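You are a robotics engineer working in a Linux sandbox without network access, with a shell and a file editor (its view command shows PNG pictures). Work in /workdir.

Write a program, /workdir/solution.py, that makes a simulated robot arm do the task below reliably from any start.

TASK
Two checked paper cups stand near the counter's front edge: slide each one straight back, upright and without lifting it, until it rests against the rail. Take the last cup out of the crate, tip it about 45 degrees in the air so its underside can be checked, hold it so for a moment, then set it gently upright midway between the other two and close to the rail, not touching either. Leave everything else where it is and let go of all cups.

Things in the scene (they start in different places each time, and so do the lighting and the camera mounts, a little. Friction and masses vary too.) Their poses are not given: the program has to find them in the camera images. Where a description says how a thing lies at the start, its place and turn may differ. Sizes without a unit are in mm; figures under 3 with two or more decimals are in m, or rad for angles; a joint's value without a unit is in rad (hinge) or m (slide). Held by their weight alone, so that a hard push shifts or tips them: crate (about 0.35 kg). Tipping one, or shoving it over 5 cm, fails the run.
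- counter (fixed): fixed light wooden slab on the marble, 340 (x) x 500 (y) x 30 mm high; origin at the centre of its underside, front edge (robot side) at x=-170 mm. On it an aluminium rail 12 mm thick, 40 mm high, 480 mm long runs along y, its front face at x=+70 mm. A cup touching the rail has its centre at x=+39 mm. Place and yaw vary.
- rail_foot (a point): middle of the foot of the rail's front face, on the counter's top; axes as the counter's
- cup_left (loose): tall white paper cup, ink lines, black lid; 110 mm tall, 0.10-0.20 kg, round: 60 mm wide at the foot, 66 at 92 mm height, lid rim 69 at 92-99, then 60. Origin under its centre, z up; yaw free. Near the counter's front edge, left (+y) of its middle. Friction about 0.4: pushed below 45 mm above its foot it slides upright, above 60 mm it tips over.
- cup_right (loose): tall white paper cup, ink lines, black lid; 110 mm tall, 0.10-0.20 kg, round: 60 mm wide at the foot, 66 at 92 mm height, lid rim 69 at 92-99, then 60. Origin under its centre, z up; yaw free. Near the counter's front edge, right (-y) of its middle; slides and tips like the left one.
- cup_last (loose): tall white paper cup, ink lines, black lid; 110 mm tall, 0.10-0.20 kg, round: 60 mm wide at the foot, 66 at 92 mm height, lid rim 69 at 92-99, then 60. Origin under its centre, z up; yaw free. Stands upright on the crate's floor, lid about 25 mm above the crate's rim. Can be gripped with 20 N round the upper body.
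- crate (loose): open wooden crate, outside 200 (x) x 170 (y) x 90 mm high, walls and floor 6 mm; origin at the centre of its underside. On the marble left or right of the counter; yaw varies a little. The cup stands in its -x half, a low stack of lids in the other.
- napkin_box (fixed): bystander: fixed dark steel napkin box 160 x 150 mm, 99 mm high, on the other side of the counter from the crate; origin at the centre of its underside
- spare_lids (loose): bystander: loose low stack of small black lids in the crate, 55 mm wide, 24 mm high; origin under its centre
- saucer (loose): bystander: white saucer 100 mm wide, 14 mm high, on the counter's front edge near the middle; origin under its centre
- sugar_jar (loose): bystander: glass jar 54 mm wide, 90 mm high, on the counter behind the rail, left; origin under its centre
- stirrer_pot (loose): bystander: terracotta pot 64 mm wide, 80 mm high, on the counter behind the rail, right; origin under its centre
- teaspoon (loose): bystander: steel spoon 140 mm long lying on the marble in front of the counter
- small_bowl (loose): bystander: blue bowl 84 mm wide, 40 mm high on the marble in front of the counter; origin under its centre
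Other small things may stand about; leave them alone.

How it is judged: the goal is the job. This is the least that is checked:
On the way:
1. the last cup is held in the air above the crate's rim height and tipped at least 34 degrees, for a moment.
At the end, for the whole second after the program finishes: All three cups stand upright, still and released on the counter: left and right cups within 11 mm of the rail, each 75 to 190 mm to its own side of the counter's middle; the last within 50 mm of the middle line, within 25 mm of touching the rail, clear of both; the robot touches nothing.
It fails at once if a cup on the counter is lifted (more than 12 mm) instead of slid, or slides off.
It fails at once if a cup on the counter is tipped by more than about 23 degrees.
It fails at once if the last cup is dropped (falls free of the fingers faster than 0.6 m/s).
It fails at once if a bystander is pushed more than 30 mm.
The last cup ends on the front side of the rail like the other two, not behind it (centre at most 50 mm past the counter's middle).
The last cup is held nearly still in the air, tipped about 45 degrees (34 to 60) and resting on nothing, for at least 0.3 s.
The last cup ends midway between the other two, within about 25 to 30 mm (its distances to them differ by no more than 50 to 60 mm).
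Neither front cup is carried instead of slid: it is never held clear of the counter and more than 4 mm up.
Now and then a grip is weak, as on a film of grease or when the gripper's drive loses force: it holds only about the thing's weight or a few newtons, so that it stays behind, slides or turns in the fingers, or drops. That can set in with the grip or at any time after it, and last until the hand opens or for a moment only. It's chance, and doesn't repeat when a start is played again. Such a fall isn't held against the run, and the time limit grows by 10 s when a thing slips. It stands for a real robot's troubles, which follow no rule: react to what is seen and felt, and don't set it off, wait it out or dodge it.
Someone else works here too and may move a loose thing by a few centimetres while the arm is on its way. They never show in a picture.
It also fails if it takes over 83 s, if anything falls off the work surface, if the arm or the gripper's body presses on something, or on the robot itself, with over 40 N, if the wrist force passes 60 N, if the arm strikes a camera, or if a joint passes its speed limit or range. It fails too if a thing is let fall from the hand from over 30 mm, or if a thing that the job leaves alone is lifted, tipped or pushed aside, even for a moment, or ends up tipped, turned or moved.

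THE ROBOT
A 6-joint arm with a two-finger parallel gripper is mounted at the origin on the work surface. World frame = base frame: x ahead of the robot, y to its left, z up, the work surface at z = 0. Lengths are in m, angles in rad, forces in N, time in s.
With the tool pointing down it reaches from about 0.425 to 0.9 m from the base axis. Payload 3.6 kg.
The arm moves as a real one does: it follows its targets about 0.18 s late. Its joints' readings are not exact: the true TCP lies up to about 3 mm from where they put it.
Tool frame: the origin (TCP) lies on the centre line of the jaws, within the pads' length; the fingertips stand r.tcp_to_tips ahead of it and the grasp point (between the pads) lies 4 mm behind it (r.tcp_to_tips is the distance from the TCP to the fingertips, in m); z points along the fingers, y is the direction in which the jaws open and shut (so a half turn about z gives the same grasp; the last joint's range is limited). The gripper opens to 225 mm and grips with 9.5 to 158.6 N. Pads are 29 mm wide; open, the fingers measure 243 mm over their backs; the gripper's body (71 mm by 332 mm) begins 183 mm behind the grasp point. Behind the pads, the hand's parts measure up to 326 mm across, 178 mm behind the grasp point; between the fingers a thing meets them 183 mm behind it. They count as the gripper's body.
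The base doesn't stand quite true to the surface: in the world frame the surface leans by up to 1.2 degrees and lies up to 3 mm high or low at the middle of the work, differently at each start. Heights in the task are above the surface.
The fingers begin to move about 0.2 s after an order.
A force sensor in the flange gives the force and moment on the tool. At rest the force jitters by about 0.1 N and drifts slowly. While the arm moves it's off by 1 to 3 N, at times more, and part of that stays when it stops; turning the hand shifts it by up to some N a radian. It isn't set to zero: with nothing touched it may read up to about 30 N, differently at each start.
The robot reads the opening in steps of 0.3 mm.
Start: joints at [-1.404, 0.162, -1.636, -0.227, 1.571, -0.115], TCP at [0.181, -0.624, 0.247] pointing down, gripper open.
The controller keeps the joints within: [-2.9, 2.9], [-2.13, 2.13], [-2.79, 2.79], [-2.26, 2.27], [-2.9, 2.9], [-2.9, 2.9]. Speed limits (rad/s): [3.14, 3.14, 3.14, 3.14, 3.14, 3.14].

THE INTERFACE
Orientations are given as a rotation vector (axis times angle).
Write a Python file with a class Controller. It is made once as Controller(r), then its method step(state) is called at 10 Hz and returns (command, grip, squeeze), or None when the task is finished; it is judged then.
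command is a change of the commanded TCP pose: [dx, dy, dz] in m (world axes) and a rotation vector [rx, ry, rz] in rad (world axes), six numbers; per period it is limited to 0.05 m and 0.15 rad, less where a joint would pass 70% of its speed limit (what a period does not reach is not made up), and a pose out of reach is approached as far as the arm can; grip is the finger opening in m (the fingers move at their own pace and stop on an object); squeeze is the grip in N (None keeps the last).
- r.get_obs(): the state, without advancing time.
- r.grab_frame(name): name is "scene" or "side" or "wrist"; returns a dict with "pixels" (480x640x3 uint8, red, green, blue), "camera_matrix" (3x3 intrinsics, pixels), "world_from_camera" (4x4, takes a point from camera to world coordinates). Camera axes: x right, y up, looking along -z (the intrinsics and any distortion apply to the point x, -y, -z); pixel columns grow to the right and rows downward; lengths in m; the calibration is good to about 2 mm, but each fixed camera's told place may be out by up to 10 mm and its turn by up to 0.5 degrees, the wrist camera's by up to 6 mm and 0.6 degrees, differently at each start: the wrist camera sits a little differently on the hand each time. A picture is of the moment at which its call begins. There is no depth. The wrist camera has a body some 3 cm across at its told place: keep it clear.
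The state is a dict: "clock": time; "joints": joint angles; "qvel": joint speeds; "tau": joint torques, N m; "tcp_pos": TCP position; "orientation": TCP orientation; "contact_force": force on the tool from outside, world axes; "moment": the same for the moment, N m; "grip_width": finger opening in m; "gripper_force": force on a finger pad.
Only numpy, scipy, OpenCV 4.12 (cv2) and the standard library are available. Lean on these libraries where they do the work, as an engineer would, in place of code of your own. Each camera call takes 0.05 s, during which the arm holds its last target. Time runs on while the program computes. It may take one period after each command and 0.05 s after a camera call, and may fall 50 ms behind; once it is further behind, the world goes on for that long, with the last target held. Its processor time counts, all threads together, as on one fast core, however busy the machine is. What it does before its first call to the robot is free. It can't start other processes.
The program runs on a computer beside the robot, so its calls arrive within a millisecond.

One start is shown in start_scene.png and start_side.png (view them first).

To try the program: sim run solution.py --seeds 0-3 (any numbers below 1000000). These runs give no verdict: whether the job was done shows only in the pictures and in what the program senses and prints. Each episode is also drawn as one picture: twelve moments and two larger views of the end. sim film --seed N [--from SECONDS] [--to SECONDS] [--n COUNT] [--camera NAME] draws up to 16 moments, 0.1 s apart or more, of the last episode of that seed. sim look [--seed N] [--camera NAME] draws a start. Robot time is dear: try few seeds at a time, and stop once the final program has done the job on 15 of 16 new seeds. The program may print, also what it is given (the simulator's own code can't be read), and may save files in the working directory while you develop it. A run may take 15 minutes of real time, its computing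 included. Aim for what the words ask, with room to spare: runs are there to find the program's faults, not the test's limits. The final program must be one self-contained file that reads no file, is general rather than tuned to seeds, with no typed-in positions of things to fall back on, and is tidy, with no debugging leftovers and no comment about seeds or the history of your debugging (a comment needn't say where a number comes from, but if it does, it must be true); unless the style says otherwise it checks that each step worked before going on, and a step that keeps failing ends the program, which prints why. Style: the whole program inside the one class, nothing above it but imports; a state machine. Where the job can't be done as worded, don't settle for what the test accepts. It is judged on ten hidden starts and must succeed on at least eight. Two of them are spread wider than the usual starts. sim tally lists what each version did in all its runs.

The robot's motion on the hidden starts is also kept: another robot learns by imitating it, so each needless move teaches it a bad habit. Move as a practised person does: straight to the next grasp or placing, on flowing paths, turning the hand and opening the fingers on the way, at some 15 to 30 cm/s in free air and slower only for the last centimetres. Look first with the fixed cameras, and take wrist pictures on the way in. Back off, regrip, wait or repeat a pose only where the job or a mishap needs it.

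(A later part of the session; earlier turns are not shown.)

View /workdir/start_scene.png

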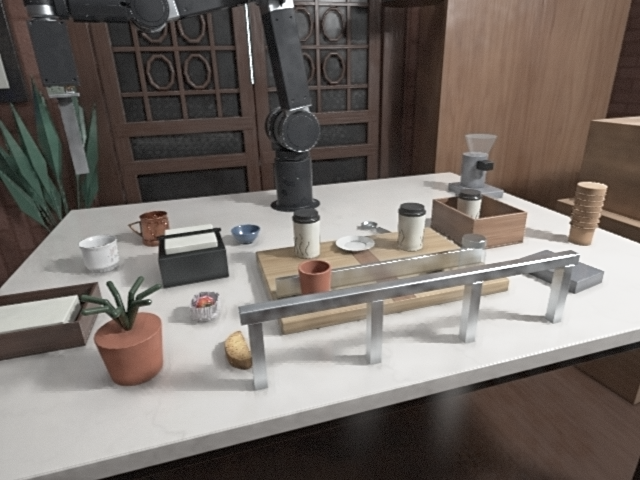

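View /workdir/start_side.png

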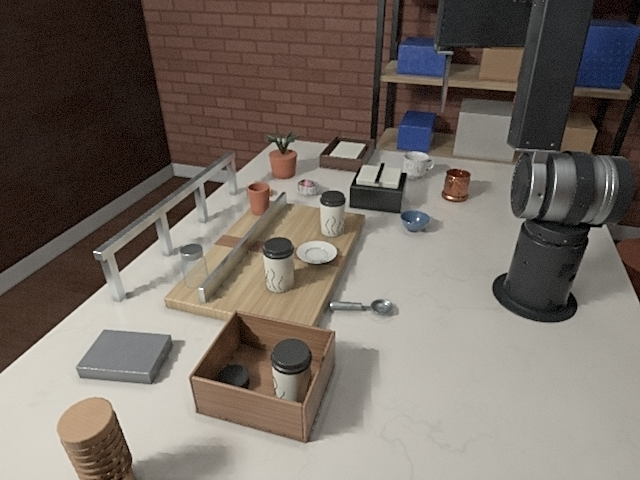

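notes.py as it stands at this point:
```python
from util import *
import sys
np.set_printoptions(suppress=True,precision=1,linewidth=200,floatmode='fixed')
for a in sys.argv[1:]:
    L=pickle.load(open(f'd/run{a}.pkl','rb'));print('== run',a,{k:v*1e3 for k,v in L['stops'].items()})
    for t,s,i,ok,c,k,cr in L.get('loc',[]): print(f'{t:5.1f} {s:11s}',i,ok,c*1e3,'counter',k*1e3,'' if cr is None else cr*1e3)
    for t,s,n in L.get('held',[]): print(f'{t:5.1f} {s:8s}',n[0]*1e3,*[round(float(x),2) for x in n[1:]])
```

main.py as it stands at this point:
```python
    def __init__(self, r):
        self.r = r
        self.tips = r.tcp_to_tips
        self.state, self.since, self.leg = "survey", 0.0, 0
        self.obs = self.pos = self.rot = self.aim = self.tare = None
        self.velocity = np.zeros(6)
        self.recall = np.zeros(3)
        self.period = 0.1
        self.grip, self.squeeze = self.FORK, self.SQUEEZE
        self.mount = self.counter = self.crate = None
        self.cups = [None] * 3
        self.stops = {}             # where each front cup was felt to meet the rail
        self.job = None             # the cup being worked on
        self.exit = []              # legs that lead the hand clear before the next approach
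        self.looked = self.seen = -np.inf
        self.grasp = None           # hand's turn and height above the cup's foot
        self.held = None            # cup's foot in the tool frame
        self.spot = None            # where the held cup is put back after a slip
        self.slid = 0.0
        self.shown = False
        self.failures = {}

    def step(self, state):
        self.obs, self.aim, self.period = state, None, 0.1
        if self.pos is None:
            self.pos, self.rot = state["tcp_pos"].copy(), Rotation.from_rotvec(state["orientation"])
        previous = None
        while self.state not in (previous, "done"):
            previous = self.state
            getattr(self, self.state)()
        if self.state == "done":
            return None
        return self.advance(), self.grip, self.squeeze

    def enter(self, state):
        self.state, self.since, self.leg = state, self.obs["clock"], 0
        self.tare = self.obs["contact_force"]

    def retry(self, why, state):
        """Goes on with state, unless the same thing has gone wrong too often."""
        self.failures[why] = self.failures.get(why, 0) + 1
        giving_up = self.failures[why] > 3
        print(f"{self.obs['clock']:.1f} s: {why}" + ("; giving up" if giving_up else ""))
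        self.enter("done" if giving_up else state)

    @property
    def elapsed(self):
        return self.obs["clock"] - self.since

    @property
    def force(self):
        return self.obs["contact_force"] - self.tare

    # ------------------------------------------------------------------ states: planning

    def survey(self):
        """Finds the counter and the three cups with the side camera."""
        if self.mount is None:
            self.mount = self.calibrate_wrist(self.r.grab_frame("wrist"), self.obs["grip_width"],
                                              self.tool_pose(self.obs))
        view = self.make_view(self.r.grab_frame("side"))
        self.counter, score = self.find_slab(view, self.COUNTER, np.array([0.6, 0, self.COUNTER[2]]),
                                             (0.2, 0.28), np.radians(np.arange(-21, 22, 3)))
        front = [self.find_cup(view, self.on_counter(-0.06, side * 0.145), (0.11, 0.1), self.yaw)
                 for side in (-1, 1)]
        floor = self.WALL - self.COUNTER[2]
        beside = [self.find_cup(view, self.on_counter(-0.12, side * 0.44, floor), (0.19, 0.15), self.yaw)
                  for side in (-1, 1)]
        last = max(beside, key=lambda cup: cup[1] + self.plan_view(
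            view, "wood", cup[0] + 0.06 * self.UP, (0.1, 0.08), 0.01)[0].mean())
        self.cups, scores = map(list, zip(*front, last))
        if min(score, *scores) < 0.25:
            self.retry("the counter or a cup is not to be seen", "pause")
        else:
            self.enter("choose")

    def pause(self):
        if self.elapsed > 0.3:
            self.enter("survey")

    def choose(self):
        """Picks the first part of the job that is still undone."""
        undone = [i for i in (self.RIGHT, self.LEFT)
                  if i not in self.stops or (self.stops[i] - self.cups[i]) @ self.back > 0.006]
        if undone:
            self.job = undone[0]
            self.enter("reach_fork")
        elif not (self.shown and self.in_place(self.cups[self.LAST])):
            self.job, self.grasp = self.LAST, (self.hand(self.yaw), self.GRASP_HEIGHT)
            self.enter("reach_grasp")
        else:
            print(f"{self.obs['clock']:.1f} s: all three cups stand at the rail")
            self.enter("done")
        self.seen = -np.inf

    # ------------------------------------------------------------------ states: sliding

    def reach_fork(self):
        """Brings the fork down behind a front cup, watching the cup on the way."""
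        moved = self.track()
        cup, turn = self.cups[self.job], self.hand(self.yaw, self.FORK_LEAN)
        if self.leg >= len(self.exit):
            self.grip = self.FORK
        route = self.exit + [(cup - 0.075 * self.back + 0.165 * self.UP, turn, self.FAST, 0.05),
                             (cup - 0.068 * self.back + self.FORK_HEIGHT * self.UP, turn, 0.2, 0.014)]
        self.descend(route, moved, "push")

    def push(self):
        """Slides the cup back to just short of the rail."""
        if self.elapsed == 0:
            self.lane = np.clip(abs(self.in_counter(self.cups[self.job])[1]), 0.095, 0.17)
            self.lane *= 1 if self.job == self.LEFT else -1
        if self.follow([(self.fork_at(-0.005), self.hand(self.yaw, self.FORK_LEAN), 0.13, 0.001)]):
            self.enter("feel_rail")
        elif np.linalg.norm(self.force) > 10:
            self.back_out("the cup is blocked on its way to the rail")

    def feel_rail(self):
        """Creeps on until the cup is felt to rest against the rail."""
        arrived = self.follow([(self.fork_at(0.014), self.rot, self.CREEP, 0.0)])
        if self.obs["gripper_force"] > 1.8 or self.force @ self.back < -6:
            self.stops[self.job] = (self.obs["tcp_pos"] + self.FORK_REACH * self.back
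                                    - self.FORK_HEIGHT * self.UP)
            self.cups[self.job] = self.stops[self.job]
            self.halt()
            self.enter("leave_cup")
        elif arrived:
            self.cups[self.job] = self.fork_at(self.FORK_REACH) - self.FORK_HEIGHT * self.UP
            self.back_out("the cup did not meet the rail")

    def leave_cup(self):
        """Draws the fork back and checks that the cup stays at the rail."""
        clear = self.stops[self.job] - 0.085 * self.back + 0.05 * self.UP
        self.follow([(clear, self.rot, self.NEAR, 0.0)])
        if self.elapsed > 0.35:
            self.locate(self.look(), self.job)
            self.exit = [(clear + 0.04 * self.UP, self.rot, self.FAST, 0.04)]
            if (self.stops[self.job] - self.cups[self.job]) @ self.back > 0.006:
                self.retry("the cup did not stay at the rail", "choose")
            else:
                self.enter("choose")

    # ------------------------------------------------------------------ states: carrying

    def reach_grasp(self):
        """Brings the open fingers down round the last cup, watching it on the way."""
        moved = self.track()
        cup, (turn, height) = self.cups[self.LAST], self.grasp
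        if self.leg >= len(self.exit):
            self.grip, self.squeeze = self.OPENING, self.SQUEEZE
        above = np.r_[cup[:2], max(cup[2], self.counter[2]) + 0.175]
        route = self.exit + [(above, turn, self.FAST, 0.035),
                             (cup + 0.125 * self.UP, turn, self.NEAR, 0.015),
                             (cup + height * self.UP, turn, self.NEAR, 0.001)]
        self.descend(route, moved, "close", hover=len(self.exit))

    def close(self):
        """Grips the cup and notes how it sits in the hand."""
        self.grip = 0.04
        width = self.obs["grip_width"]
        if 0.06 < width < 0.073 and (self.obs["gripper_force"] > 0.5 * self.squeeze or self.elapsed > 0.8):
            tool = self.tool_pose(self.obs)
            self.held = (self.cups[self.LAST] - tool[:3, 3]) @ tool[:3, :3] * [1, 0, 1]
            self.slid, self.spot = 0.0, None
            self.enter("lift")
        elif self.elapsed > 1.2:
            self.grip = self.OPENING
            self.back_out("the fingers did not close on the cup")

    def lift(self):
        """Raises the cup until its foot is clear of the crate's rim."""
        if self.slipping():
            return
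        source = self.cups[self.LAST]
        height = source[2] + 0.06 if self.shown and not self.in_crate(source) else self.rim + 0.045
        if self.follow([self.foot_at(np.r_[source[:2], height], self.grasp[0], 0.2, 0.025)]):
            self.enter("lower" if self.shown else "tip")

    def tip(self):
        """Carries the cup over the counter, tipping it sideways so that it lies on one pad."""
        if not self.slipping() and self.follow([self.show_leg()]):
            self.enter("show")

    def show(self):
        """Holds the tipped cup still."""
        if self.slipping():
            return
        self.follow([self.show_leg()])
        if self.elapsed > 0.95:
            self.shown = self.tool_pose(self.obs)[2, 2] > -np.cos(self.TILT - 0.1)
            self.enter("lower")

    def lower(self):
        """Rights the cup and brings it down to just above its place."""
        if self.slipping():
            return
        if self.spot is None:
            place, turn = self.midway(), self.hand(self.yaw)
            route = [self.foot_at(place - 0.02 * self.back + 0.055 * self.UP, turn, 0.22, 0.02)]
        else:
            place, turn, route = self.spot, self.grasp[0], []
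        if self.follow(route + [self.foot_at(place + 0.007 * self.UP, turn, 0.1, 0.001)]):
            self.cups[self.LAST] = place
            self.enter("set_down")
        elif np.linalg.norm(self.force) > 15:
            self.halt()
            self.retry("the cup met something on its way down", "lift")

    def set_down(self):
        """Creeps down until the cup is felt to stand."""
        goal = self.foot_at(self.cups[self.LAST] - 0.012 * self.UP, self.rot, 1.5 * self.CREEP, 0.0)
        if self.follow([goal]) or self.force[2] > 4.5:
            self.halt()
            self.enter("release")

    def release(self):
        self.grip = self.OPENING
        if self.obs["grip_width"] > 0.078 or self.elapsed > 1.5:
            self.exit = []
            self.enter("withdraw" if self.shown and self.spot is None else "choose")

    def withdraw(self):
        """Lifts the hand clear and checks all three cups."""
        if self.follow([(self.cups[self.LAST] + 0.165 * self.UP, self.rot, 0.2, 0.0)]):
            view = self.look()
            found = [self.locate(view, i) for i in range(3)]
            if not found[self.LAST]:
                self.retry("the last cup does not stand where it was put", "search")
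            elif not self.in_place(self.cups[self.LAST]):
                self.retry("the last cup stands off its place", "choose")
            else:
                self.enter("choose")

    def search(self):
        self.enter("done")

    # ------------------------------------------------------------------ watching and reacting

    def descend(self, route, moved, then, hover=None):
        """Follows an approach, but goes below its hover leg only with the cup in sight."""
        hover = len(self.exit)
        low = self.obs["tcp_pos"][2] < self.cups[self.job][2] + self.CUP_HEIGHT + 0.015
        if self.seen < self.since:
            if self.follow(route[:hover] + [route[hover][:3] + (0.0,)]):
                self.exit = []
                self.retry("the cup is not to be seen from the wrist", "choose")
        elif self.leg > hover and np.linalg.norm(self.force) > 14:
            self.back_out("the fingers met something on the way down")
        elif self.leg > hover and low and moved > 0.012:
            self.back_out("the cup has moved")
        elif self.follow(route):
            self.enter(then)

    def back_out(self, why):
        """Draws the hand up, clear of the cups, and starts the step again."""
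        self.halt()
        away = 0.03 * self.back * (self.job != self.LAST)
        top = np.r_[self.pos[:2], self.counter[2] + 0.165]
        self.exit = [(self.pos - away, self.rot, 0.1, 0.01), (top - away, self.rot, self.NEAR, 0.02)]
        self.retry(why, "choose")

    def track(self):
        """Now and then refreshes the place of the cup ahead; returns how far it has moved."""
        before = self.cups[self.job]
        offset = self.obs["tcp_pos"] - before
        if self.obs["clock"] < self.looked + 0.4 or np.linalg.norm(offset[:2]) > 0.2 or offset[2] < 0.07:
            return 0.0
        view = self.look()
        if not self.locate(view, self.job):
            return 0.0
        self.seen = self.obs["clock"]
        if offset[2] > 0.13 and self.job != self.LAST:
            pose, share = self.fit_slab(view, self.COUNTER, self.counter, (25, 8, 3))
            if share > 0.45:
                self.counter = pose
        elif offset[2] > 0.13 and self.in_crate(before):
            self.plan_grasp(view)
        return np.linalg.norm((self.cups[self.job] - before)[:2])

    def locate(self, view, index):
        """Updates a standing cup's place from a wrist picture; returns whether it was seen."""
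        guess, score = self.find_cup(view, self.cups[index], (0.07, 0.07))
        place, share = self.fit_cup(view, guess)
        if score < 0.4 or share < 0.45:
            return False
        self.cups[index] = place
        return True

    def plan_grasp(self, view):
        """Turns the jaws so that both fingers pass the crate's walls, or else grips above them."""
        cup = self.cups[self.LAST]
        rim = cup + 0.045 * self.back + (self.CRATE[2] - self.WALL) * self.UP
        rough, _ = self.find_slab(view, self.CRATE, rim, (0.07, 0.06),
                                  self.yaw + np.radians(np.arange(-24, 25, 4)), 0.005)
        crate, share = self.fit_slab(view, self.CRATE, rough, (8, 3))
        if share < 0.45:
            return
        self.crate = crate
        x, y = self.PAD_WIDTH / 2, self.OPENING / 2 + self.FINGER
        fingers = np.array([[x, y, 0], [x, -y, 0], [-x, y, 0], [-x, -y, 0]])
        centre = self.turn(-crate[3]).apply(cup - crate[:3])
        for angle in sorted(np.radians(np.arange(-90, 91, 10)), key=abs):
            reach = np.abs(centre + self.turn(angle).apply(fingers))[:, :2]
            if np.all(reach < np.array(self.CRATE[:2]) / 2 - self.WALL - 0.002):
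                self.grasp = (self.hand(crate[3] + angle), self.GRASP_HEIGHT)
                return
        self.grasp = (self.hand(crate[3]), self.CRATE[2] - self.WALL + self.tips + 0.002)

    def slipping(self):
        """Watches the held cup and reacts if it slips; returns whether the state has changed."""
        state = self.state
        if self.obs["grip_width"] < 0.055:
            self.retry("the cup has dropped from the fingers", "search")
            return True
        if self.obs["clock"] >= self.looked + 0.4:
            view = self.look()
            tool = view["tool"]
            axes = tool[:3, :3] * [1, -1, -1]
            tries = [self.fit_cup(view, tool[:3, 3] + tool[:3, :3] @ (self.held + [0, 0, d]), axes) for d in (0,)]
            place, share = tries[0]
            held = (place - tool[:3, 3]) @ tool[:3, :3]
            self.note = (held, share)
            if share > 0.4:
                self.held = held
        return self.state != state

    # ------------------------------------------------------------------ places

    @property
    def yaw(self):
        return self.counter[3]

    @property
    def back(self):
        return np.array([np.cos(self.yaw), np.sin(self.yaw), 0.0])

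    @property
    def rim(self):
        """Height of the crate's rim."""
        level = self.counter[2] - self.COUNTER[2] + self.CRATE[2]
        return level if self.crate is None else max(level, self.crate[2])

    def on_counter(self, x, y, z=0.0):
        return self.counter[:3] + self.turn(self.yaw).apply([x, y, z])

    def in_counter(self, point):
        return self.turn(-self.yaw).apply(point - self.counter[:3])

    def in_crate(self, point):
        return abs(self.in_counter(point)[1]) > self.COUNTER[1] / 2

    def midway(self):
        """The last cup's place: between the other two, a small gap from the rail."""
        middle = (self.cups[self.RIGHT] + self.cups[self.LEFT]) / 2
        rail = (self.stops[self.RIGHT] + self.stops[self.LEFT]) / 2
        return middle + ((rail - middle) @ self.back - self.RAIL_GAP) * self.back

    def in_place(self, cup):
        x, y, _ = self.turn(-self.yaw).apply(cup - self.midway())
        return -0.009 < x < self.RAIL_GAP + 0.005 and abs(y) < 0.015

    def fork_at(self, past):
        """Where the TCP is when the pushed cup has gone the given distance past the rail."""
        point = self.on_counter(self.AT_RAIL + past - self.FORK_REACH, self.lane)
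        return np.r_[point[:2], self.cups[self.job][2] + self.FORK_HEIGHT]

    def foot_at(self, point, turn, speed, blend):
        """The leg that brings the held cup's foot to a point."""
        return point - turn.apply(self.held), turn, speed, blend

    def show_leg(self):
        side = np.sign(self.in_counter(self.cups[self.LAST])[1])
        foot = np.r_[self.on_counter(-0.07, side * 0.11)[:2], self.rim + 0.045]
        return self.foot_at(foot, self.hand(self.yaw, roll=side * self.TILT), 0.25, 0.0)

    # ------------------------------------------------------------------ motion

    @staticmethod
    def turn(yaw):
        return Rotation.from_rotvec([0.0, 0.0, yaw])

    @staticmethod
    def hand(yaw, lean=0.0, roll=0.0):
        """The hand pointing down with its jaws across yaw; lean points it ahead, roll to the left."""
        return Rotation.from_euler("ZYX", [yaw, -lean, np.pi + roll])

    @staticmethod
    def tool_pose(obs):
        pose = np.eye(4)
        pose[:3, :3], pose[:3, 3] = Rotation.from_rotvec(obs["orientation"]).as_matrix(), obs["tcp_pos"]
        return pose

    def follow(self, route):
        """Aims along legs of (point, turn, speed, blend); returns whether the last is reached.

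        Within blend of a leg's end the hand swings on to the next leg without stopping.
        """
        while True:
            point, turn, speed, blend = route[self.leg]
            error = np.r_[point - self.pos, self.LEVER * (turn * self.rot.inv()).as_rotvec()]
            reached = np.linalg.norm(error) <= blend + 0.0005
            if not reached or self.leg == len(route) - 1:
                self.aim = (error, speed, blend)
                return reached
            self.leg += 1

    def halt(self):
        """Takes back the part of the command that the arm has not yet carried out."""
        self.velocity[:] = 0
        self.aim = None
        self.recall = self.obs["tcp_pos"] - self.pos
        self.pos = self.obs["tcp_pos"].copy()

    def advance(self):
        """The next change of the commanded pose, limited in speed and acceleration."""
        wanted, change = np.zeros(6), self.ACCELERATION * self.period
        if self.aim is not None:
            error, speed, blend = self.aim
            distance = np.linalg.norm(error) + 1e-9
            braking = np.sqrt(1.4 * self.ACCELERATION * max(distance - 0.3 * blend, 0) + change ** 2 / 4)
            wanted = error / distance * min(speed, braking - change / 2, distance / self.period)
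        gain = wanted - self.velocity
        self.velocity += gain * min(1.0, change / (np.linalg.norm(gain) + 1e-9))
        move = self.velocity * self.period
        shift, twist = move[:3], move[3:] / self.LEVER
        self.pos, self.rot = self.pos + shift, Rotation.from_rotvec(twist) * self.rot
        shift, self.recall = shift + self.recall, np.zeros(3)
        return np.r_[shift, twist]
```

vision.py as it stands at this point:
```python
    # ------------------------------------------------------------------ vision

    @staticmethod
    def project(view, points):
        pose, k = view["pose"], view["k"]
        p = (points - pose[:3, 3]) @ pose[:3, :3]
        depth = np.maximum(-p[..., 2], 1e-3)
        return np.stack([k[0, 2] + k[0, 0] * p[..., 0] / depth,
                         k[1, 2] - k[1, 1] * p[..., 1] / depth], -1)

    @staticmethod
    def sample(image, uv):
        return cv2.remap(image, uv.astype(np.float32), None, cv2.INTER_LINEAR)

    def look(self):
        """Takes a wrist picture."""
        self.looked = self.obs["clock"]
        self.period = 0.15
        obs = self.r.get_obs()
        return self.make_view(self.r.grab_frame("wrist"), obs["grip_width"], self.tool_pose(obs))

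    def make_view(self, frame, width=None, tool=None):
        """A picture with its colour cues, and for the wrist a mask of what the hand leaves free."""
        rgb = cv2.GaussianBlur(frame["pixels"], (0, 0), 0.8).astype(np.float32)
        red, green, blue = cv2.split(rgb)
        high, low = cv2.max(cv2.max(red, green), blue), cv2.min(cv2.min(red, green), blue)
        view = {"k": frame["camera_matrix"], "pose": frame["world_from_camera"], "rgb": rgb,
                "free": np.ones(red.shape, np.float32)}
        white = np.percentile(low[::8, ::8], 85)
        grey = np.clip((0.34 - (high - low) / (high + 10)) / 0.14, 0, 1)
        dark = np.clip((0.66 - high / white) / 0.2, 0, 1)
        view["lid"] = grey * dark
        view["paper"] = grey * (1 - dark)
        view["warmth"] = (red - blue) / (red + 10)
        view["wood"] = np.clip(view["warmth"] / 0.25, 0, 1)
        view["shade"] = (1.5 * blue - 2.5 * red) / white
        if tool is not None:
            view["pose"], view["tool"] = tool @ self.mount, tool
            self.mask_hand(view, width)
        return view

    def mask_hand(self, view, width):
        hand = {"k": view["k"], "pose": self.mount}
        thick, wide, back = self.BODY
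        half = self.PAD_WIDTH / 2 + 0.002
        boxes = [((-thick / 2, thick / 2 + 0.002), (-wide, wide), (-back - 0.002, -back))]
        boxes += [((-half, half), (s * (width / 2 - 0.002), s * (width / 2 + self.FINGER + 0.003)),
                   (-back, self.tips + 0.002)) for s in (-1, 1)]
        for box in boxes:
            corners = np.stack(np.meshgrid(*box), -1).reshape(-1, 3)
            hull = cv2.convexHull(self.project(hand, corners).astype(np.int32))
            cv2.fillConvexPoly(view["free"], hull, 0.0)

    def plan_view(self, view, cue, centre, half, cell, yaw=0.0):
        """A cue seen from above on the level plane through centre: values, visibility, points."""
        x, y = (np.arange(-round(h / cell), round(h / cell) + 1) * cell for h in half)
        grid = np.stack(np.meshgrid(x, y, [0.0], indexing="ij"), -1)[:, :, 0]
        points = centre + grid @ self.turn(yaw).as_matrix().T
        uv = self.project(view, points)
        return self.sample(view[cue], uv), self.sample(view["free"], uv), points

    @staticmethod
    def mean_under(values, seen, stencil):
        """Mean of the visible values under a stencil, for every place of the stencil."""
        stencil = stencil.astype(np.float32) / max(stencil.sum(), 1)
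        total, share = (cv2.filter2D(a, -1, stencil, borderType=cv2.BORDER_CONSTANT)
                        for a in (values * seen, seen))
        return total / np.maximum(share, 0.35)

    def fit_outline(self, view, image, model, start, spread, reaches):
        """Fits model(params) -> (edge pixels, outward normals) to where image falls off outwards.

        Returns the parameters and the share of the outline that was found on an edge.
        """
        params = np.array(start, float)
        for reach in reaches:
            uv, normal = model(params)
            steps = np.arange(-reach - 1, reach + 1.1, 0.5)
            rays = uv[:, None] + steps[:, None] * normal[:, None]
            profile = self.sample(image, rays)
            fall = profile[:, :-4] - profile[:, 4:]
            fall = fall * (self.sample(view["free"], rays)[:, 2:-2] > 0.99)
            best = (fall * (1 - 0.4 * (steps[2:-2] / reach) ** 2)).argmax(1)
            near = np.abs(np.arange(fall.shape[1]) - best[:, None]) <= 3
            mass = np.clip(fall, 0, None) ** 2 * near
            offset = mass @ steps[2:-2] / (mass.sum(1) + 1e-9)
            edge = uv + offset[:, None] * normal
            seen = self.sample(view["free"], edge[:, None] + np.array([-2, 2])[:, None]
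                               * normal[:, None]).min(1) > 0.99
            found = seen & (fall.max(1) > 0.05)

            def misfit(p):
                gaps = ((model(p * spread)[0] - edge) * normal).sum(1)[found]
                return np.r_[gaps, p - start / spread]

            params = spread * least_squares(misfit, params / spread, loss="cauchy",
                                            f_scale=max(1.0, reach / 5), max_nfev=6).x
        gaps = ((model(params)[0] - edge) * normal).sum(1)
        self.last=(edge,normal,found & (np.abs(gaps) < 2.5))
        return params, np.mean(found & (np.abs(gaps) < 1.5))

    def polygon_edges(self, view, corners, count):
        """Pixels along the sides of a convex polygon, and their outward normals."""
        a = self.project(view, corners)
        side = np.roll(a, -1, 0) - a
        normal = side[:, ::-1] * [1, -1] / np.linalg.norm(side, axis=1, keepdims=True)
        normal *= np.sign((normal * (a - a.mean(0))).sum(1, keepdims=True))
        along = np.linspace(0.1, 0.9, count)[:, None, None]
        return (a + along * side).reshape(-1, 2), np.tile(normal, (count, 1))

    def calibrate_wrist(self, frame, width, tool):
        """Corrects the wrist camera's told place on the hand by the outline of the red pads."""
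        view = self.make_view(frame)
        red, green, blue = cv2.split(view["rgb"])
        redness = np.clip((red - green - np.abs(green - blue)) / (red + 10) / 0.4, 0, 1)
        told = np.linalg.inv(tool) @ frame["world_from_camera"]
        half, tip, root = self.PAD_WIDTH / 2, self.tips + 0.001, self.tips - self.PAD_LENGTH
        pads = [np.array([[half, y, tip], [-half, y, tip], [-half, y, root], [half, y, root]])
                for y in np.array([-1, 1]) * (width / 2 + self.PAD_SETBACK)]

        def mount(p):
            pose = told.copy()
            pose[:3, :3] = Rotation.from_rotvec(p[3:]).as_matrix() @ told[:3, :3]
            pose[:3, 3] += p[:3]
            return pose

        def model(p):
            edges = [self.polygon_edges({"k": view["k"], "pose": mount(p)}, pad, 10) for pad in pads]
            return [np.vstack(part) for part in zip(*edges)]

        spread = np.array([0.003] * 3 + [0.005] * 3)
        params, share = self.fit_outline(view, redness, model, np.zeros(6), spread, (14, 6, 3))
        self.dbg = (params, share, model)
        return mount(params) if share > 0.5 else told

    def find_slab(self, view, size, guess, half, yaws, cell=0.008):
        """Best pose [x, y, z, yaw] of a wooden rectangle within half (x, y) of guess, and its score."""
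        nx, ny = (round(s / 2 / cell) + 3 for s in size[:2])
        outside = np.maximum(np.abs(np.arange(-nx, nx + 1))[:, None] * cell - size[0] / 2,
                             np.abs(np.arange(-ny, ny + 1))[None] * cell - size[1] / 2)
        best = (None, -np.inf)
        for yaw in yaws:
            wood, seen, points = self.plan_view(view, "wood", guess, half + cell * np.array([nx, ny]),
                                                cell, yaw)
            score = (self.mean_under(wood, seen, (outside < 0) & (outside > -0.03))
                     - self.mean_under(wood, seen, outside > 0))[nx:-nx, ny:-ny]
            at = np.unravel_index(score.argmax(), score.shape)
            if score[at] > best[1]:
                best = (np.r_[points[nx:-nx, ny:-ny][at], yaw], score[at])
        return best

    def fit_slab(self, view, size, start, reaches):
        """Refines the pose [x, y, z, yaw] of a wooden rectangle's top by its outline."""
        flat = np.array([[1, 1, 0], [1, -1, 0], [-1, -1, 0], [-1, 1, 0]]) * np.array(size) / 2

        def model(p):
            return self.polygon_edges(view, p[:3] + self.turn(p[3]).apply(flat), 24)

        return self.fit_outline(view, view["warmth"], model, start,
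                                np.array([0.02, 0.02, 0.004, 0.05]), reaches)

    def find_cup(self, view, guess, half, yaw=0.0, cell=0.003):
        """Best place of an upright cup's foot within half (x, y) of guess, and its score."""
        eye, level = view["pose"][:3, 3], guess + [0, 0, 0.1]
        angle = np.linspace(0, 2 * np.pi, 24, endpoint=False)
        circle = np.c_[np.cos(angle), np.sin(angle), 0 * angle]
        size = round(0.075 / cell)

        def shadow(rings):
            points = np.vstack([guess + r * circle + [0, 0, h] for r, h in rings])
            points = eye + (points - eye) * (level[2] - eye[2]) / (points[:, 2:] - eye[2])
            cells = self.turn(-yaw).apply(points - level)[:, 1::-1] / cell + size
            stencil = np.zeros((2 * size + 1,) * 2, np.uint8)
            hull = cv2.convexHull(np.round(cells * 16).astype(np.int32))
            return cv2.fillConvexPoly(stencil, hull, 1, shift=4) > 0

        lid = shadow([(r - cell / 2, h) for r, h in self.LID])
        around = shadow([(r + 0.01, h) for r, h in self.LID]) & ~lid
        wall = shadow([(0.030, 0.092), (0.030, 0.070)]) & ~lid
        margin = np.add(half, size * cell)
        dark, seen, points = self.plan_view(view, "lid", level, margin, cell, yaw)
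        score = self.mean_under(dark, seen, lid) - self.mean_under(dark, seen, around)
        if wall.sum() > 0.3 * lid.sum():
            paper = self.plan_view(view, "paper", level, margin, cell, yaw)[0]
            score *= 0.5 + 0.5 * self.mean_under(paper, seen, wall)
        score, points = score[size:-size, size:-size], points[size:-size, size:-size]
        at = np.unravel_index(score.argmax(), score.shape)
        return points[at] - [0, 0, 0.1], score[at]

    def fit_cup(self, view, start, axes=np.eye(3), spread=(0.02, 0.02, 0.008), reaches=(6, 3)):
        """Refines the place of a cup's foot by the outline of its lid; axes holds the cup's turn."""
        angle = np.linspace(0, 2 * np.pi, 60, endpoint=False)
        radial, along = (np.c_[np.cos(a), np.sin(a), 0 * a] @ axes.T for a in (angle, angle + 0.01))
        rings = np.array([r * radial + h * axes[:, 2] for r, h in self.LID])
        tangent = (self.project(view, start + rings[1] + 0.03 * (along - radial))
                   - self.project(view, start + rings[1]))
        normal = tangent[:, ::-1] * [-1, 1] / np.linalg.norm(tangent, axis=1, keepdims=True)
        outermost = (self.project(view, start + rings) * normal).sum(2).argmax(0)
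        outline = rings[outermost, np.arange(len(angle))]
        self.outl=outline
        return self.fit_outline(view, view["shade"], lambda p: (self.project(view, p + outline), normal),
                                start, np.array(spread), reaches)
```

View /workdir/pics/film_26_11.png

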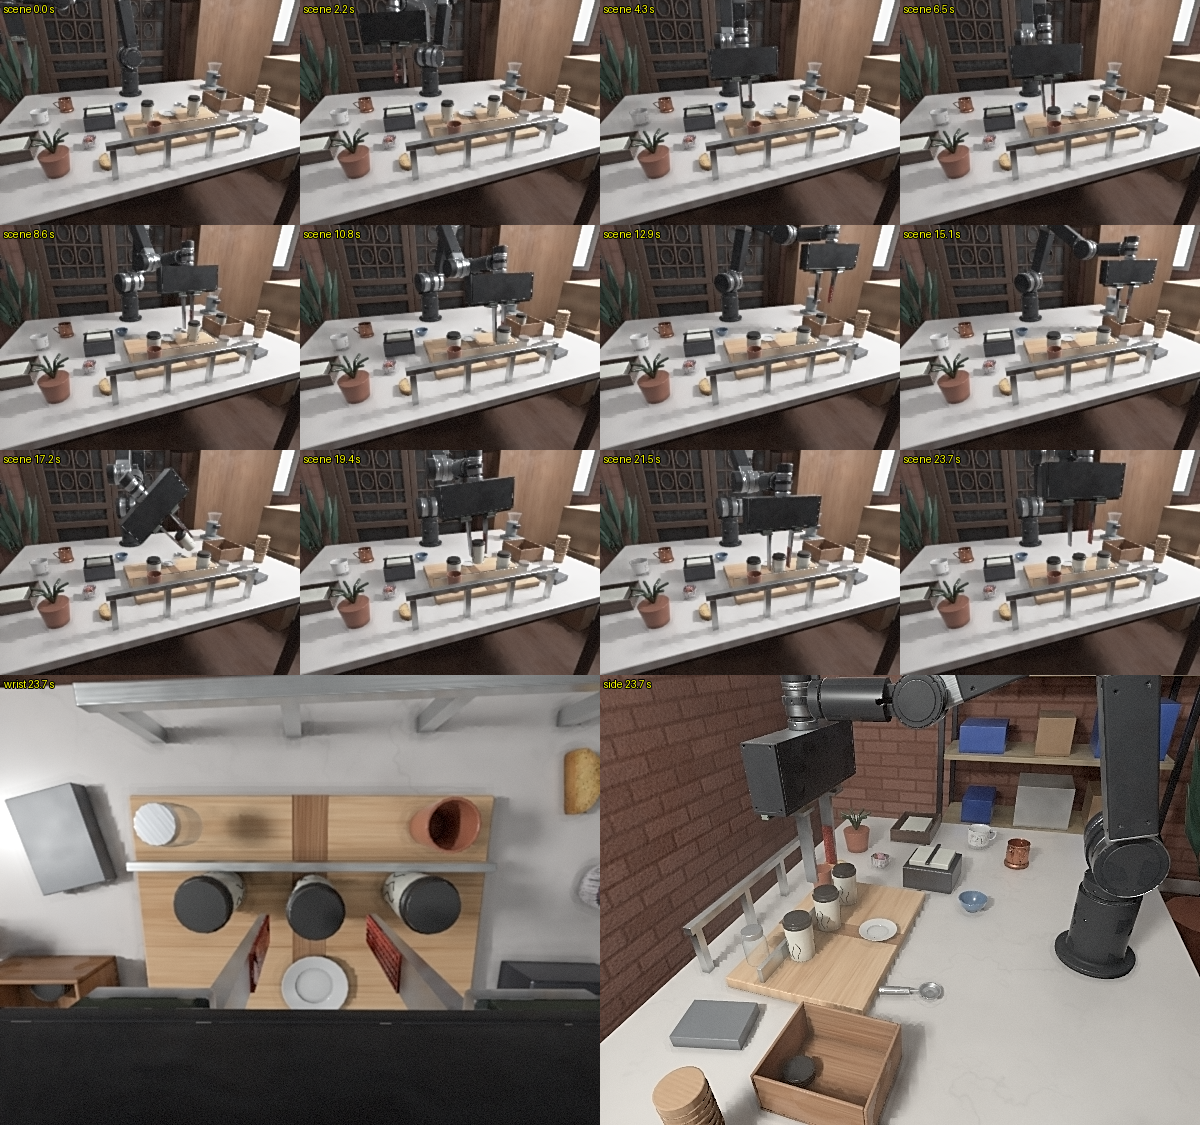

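```bash
cd /workdir; python3 - <<'E'
m=open('main.py').read()
def rep(a,b):
    global m
    assert a in m,a
    m=m.replace(a,b)
a=m.index('    def slipping');b=m.index('    # ------------------------------------------------------------------ places')
m=m[:a]+'''    def slipping(self, interval=0.4):
        """Watches the held cup and reacts if it slips; returns whether the state has changed."""
        if self.obs["grip_width"] < 0.055:
            self.halt()
            self.retry("the cup has slipped out of the fingers", "search")
            return True
        weak = self.obs["gripper_force"] < 0.25 * self.SQUEEZE
        if self.obs["clock"] >= self.looked + (0.2 if weak or self.slid > 0.004 else interval):
            self.measure_hold(self.look())
        if weak or self.slid > 0.004:
            self.squeeze = self.FIRM
        if self.slid < 0.018 or self.state == "lower":
            return False
        foot = self.obs["tcp_pos"] + Rotation.from_rotvec(self.obs["orientation"]).apply(self.held)
        if self.state == "lift":
            self.halt()
            self.spot = self.cups[self.LAST]
        standing = self.state == "lift" and foot[2] < self.spot[2] + 0.006
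        self.retry("the cup slides in the fingers", "release" if standing else "lower")
        return True

    def measure_hold(self, view):
        """Finds how far the cup has slid along the fingers."""
        origin, axes = view["tool"][:3, 3], view["tool"][:3, :3]
        for further in np.arange(0, 0.065 - self.slid, 0.01):
            place, share = self.fit_cup(view, origin + axes @ (self.held + [0, 0, further]), axes * [1, -1, -1])
            self.note = ((place - origin) @ axes, share, further)
            if share > 0.7:
                held = (place - origin) @ axes
                self.slid += held[2] - self.held[2]
                self.held = held
                return

'''+m[b:]
rep('''        if self.slipping():
            return
        source''','''        if self.slipping(0.2):
            return
        source''')
rep('''            self.enter("withdraw" if self.shown and self.spot is None else "choose")
''','''            self.enter("withdraw" if self.shown and self.spot is None else "regrip")

    def regrip(self):
        """Takes the cup again where it was put down after a slip."""
        if self.elapsed == 0:
            self.squeeze = self.SQUEEZE
            before = self.cups[self.LAST]
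            if not self.locate(self.look(), self.LAST):
                return self.retry("the last cup does not stand where it was put", "search")
            if np.linalg.norm((self.cups[self.LAST] - before)[:2]) > 0.01:
                return self.back_out("the cup has moved")
        if self.follow([(self.cups[self.LAST] + self.grasp[1] * self.UP, self.rot, 0.1, 0.001)]):
            self.enter("close")
''')
rep('''route = [self.foot_at(place - 0.02 * self.back + 0.055 * self.UP, turn, 0.22, 0.02)]
        else:
            place, turn, route = self.spot, self.grasp[0], []
        if self.follow(route + [self.foot_at(place + 0.007 * self.UP, turn, 0.1, 0.001)]):''','''route = [self.foot_at(place - 0.012 * self.back + 0.06 * self.UP, turn, 0.22, 0.018),
                     self.foot_at(place + 0.035 * self.UP, turn, 0.12, 0.008)]
        else:
            place, turn, route = self.spot, self.grasp[0], []
        if self.follow(route + [self.foot_at(place + 0.005 * self.UP, turn, 0.08, 0.001)]):''')
rep('''self.rot, 1.5 * self.CREEP, 0.0)
        if self.follow([goal]) or self.force[2] > 4.5:
            self.halt()''','''self.rot, self.CREEP, 0.0)
        if self.follow([goal]) or self.force[2] > 4.5:
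            self.halt(0.001 * self.UP)''')
rep('''    def halt(self):''','''    def halt(self, relief=0.0):''')
rep('''        self.recall = self.obs["tcp_pos"] - self.pos
        self.pos = self.obs["tcp_pos"].copy()''','''        self.recall += self.obs["tcp_pos"] + relief - self.pos
        self.pos = self.obs["tcp_pos"] + relief''')
rep("then, hover=None)","then)");rep(', hover=len(self.exit))',')')
rep("share < 0.45:\n            return False","share < 0.6:\n            return False")
rep("if share > 0.45:","if share > 0.6:");rep("if share < 0.45:","if share < 0.55:")
rep("self.fork_at(-0.005)","self.fork_at(-0.004)")
open('main.py','w').write(m)
v=open('vision.py').read()
v=v.replace("return params, np.mean(found & (np.abs(gaps) < 1.5))","return params, np.sum(found & (np.abs(gaps) < 1.5)) / max(seen.sum(), len(seen) / 3)")
v=v.replace("share of the outline that was found on an edge","share of the visible outline that lies on an edge")
v=v.replace('''            seen = self.sample(view["free"], edge[:, None] + np.array([-2, 2])[:, None]
                               * normal[:, None]).min(1) > 0.99
''','''            seen = free[:, np.abs(steps) <= 2].all(1)
''').replace('''            fall = fall * (self.sample(view["free"], rays)[:, 2:-2] > 0.99)
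''','''            free = self.sample(view["free"], rays) > 0.99
            fall = fall * free[:, :-4] * free[:, 4:]
''')
open('vision.py','w').write(v)
E
cat head.py main.py vision.py wrap.txt > dev.py; sim run dev.py --seeds 7-10;  python3 notes.py 3 4 5 6
```

```text
seed 7: ran (24.4 s, 0.05 s of it while the program computed)
  peaks (forces smoothed over 0.04 s; joint_speed as a share of its limit): {'wrist_N': 12.68, 'joint_speed': 0.33}
  printed:
    23.1 s: all three cups stand at the rail
    log 3
seed 8: stopped at 20.07 s: the force at the wrist passed 60 N (20.07 s, 0.07 s of it while the program computed)
  peaks (forces smoothed over 0.04 s; joint_speed as a share of its limit): {'wrist_N': 60.06, 'joint_speed': 0.32}
  printed:
    20.0 s: the cup met something on its way down
seed 9: ran (30.47 s, 0.07 s of it while the program computed)
  peaks (forces smoothed over 0.04 s; joint_speed as a share of its limit): {'wrist_N': 9.92, 'joint_speed': 0.36}
  printed:
    11.5 s: the cup did not meet the rail
    29.1 s: all three cups stand at the rail
    log 5
seed 10: ran (24.1 s, 0.05 s of it while the program computed)
  peaks (forces smoothed over 0.04 s; joint_speed as a share of its limit): {'wrist_N': 16.82, 'joint_speed': 0.34}
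  printed:
    22.8 s: all three cups stand at the rail
    log 4
seed 7 drawn, picture: /workdir/pics/film_30_7.png
seed 8 drawn, picture: /workdir/pics/film_30_8.png
seed 9 drawn, picture: /workdir/pics/film_30_9.png
seed 10 drawn, picture: /workdir/pics/film_30_10.png
4 run
== run 3 {0: array([ 662.3, -129.3,   30.7]), 1: array([674.2, 130.0,  34.8])}
  2.2 reach_fork  0 True [ 554.7 -124.8   27.7] counter [626.1  38.7  30.0 -52.4] 
  2.7 reach_fork  0 True [ 555.4 -125.4   29.7] counter [624.9  16.0  29.1 -36.7] 
  3.1 reach_fork  0 True [ 556.1 -125.2   30.2] counter [625.8  17.3  26.5 -35.7] 
  5.9 leave_cup   0 True [ 660.0 -129.4   30.6] counter [625.8  17.3  26.5 -35.7] 
  6.7 reach_fork  1 False [538.0 134.4  30.0] counter [625.8  17.3  26.5 -35.7] 
  7.1 reach_fork  1 True [529.4 134.3  33.1] counter [625.8  17.3  26.5 -35.7] 
  7.5 reach_fork  1 True [529.6 134.7  35.2] counter [627.9  17.0  25.3 -35.6] 
  8.0 reach_fork  1 True [530.1 135.2  34.5] counter [628.7  16.5  24.5 -34.9] 
 10.9 leave_cup   1 True [671.8 129.2  35.1] counter [628.7  16.5  24.5 -34.9] 
 12.7 reach_grasp 2 True [ 471.6 -389.3    1.9] counter [628.7  16.5  24.5 -34.9] 
 13.2 reach_grasp 2 True [ 471.1 -389.1    6.9] counter [628.7  16.5  24.5 -34.9] [ 491.2 -374.8   86.0   47.6]
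 13.6 reach_grasp 2 True [ 469.9 -389.8    7.3] counter [628.7  16.5  24.5 -34.9] [ 490.1 -377.0   84.3   43.4]
 14.1 reach_grasp 2 True [ 470.3 -390.1    6.6] counter [628.7  16.5  24.5 -34.9] [ 492.6 -377.4   82.9   50.8]
 23.1 withdraw    0 True [ 660.7 -129.9   29.3] counter [628.7  16.5  24.5 -34.9] [ 492.6 -377.4   82.9   50.8]
 23.1 withdraw    1 True [670.0 128.2  33.4] counter [628.7  16.5  24.5 -34.9] [ 492.6 -377.4   82.9   50.8]
 23.1 withdraw    2 True [656.7   0.0  33.3] counter [628.7  16.5  24.5 -34.9] [ 492.6 -377.4   82.9   50.8]
 15.1 lift     [ 1.5 -0.4 44.9] 0.8 0.0
 15.3 lift     [ 1.9 -0.9 42.8] 0.96 0.0
 15.6 lift     [ 1.3  0.6 47.1] 0.92 0.0
 15.8 tip      [ 0.3  0.1 51.0] 0.93 0.0
 16.1 tip      [ 0.2 -0.2 51.7] 1.0 0.0
 16.4 tip      [ 0.1 -0.0 52.1] 1.0 0.0
 16.6 tip      [ 0.1  0.0 51.5] 0.96 0.0
 16.9 tip      [-0.4  0.2 52.2] 0.93 0.0
 17.1 tip      [-0.8  0.1 53.5] 1.0 0.0
 17.4 tip      [-0.6  0.0 53.2] 1.0 0.0
 17.6 tip      [-0.5 -0.0 53.0] 1.0 0.0
 17.9 show     [-0.6 -0.1 53.0] 1.0 0.0
 18.1 show     [-0.6 -0.1 53.0] 1.0 0.0
 18.4 show     [-0.5 -0.1 52.9] 1.0 0.0
 18.6 show     [-0.6 -0.1 52.9] 1.0 0.0
 18.9 lower    [-0.6 -0.1 53.0] 1.0 0.0
 19.1 lower    [-0.5 -0.1 52.8] 1.0 0.0
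 19.4 lower    [-0.5 -0.1 53.1] 1.0 0.0
 19.6 lower    [-0.7 -0.0 53.4] 1.0 0.0
 19.9 lower    [-0.5 -0.0 53.1] 1.0 0.0
 20.1 lower    [-0.2 -0.1 52.7] 1.0 0.0
 20.4 lower    [-0.3 -0.1 52.7] 0.96 0.0
 20.6 lower    [-0.4 -0.1 52.9] 1.0 0.0
== run 4 {0: array([ 657.2, -100.6,   30.9]), 1: array([669.7, 186.1,  33.7])}
  2.4 reach_fork  0 True [552.0 -96.2  27.5] counter [620.2  79.1  30.0 -52.4] 
  2.8 reach_fork  0 True [552.3 -96.9  30.2] counter [620.1  45.8  27.3 -35.2] 
  3.2 reach_fork  0 True [552.5 -96.7  30.6] counter [620.5  45.4  21.9 -33.6] 
  6.0 leave_cup   0 True [ 656.0 -100.1   28.8] counter [620.5  45.4  21.9 -33.6] 
  7.0 reach_fork  1 True [564.5 189.3  30.2] counter [620.5  45.4  21.9 -33.6] 
  7.4 reach_fork  1 True [565.3 189.2  32.1] counter [620.5  45.4  21.9 -33.6] 
  7.8 reach_fork  1 True [565.6 189.7  33.3] counter [622.6  44.7  23.3 -32.6] 
 10.8 leave_cup   1 True [668.9 186.4  31.1] counter [623.3  44.9  23.7 -33.3] 
 12.4 reach_grasp 2 True [ 447.2 -324.0    6.9] counter [623.3  44.9  23.7 -33.3] 
 12.9 reach_grasp 2 True [ 445.2 -325.5    5.2] counter [623.3  44.9  23.7 -33.3] [ 464.5 -315.0   90.9   80.0]
 13.3 reach_grasp 2 True [ 445.1 -324.6   11.0] counter [623.3  44.9  23.7 -33.3] [ 462.1 -319.2   87.7   66.1]
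 13.8 reach_grasp 2 True [ 444.6 -324.9    9.5] counter [623.3  44.9  23.7 -33.3] [ 462.0 -316.5   90.7   85.7]
 22.8 withdraw    0 True [ 657.7 -100.5   27.0] counter [623.3  44.9  23.7 -33.3] [ 459.8 -318.3   91.7   83.6]
 22.8 withdraw    1 True [667.7 185.6  28.5] counter [623.3  44.9  23.7 -33.3] [ 459.8 -318.3   91.7   83.6]
 22.8 withdraw    2 True [652.8  43.5  30.2] counter [623.3  44.9  23.7 -33.3] [ 459.8 -318.3   91.7   83.6]
 14.8 lift     [ 0.1 -0.4 48.4] 0.88 0.0
 15.1 lift     [ 0.4 -0.7 46.6] 0.85 0.0
 15.3 lift     [-0.0 -0.2 49.0] 1.0 0.0
 15.6 tip      [ 0.0 -0.3 48.6] 0.96 0.0
 16.1 tip      [-0.3 -0.3 50.0] 1.0 0.0
 16.5 tip      [-0.7 -0.3 50.7] 1.0 0.0
 16.8 tip      [-0.8 -0.1 50.6] 1.0 0.0
 17.0 tip      [-0.9 -0.2 51.2] 1.0 0.0
 17.2 tip      [-0.8 -0.3 50.9] 1.0 0.0
 17.5 show     [-0.8 -0.3 50.8] 1.0 0.0
 17.8 show     [-0.8 -0.3 50.7] 1.0 0.0
 18.0 show     [-0.8 -0.3 50.7] 1.0 0.0
 18.2 show     [-0.8 -0.3 50.8] 1.0 0.0
 18.5 lower    [-0.8 -0.3 50.8] 1.0 0.0
 18.8 lower    [-0.7 -0.3 50.6] 1.0 0.0
 19.0 lower    [-0.9 -0.3 51.2] 1.0 0.0
 19.2 lower    [-1.1 -0.3 51.6] 1.0 0.0
 19.5 lower    [-1.0 -0.3 51.5] 1.0 0.0
 19.8 lower    [-0.7 -0.3 50.8] 1.0 0.0
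 20.0 lower    [-0.6 -0.4 50.7] 1.0 0.0
 20.2 lower    [-0.6 -0.3 50.4] 1.0 0.0
 20.5 set_down [-0.7 -0.4 50.6] 1.0 0.0
== run 5 {0: array([574.6, -23.6,  37.3]), 1: array([582.8, 230.1,  35.2])}
  2.5 reach_fork  0 True [446.9 -21.5  28.5] counter [528.0 136.0  30.0   0.0] 
  2.9 reach_fork  0 True [447.4 -22.7  30.8] counter [528.0 136.0  30.0   0.0] 
  3.4 reach_fork  0 True [447.3 -22.8  31.1] counter [528.0 136.0  30.0   0.0] 
  6.4 leave_cup   0 True [573.0 -21.5  33.6] counter [528.0 136.0  30.0   0.0] 
  7.2 reach_fork  1 True [474.2 205.6  27.4] counter [528.0 136.0  30.0   0.0] 
  7.6 reach_fork  1 True [475.2 205.7  29.6] counter [528.0 136.0  30.0   0.0] 
  8.1 reach_fork  1 True [475.7 205.9  30.1] counter [528.0 136.0  30.0   0.0] 
 12.3 reach_fork  1 True [582.6 231.3  28.7] counter [528.0 136.0  30.0   0.0] 
 12.8 reach_fork  1 True [582.7 231.1  30.0] counter [528.0 136.0  30.0   0.0] 
 13.2 reach_fork  1 True [582.9 231.1  29.1] counter [528.0 136.0  30.0   0.0] 
 16.2 leave_cup   1 True [582.3 230.8  28.0] counter [528.0 136.0  30.0   0.0] 
 17.7 reach_grasp 2 True [ 392.4 -279.7    9.9] counter [528.0 136.0  30.0   0.0] 
 18.2 reach_grasp 2 True [ 393.5 -276.4   23.5] counter [528.0 136.0  30.0   0.0] [ 404.6 -271.8   93.9  -62.3]
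 18.6 reach_grasp 2 True [ 392.7 -279.3   22.6] counter [528.0 136.0  30.0   0.0] [ 402.5 -265.8  107.4  -64.9]
 19.1 reach_grasp 2 True [ 390.7 -280.0   12.8] counter [528.0 136.0  30.0   0.0] [ 402.5 -265.8  107.4  -64.9]
 19.5 reach_grasp 2 True [ 390.8 -279.9   12.4] counter [528.0 136.0  30.0   0.0] [ 400.6 -279.4   96.7  -70.3]
 29.1 withdraw    0 True [576.8 -22.3  28.9] counter [528.0 136.0  30.0   0.0] [ 400.6 -279.4   96.7  -70.3]
 29.1 withdraw    1 True [582.0 229.8  25.5] counter [528.0 136.0  30.0   0.0] [ 400.6 -279.4   96.7  -70.3]
 29.1 withdraw    2 True [571.9 103.5  29.5] counter [528.0 136.0  30.0   0.0] [ 400.6 -279.4   96.7  -70.3]
 20.2 lift     [-4.9 -0.1 55.2] 0.88 0.0
 20.4 lift     [-4.9 -0.2 55.1] 0.92 0.0
 20.7 lift     [-4.6 -0.6 53.7] 0.88 0.0
 20.9 tip      [-4.7 -0.2 54.4] 0.96 0.0
 21.4 tip      [-4.9 -0.4 54.9] 0.96 0.0
 21.8 tip      [-4.9 -0.2 55.0] 1.0 0.0
 22.3 tip      [-5.1 -0.3 55.7] 1.0 0.0
 22.7 tip      [-5.2 -0.3 55.6] 1.0 0.0
 23.2 show     [-5.1 -0.3 55.3] 1.0 0.0
 23.6 show     [-5.1 -0.2 55.4] 1.0 0.0
 24.1 lower    [-5.2 -0.2 55.4] 1.0 0.0
 24.5 lower    [-5.1 -0.3 55.5] 1.0 0.0
 25.0 lower    [-5.0 -0.2 55.6] 0.96 0.0
 25.4 lower    [-5.3 -0.2 55.9] 0.96 0.0
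 25.9 set_down [-5.6 -0.3 56.6] 0.96 0.0
Traceback (most recent call last):
  File "/workdir/notes.py", line 5, in <module>
    L=pickle.load(open(f'd/run{a}.pkl','rb'));print('== run',a,{k:v*1e3 for k,v in L['stops'].items()})
                  ~~~~^^^^^^^^^^^^^^^^^^^^^^
FileNotFoundError: [Errno 2] No such file or directory: 'd/run6.pkl'
```

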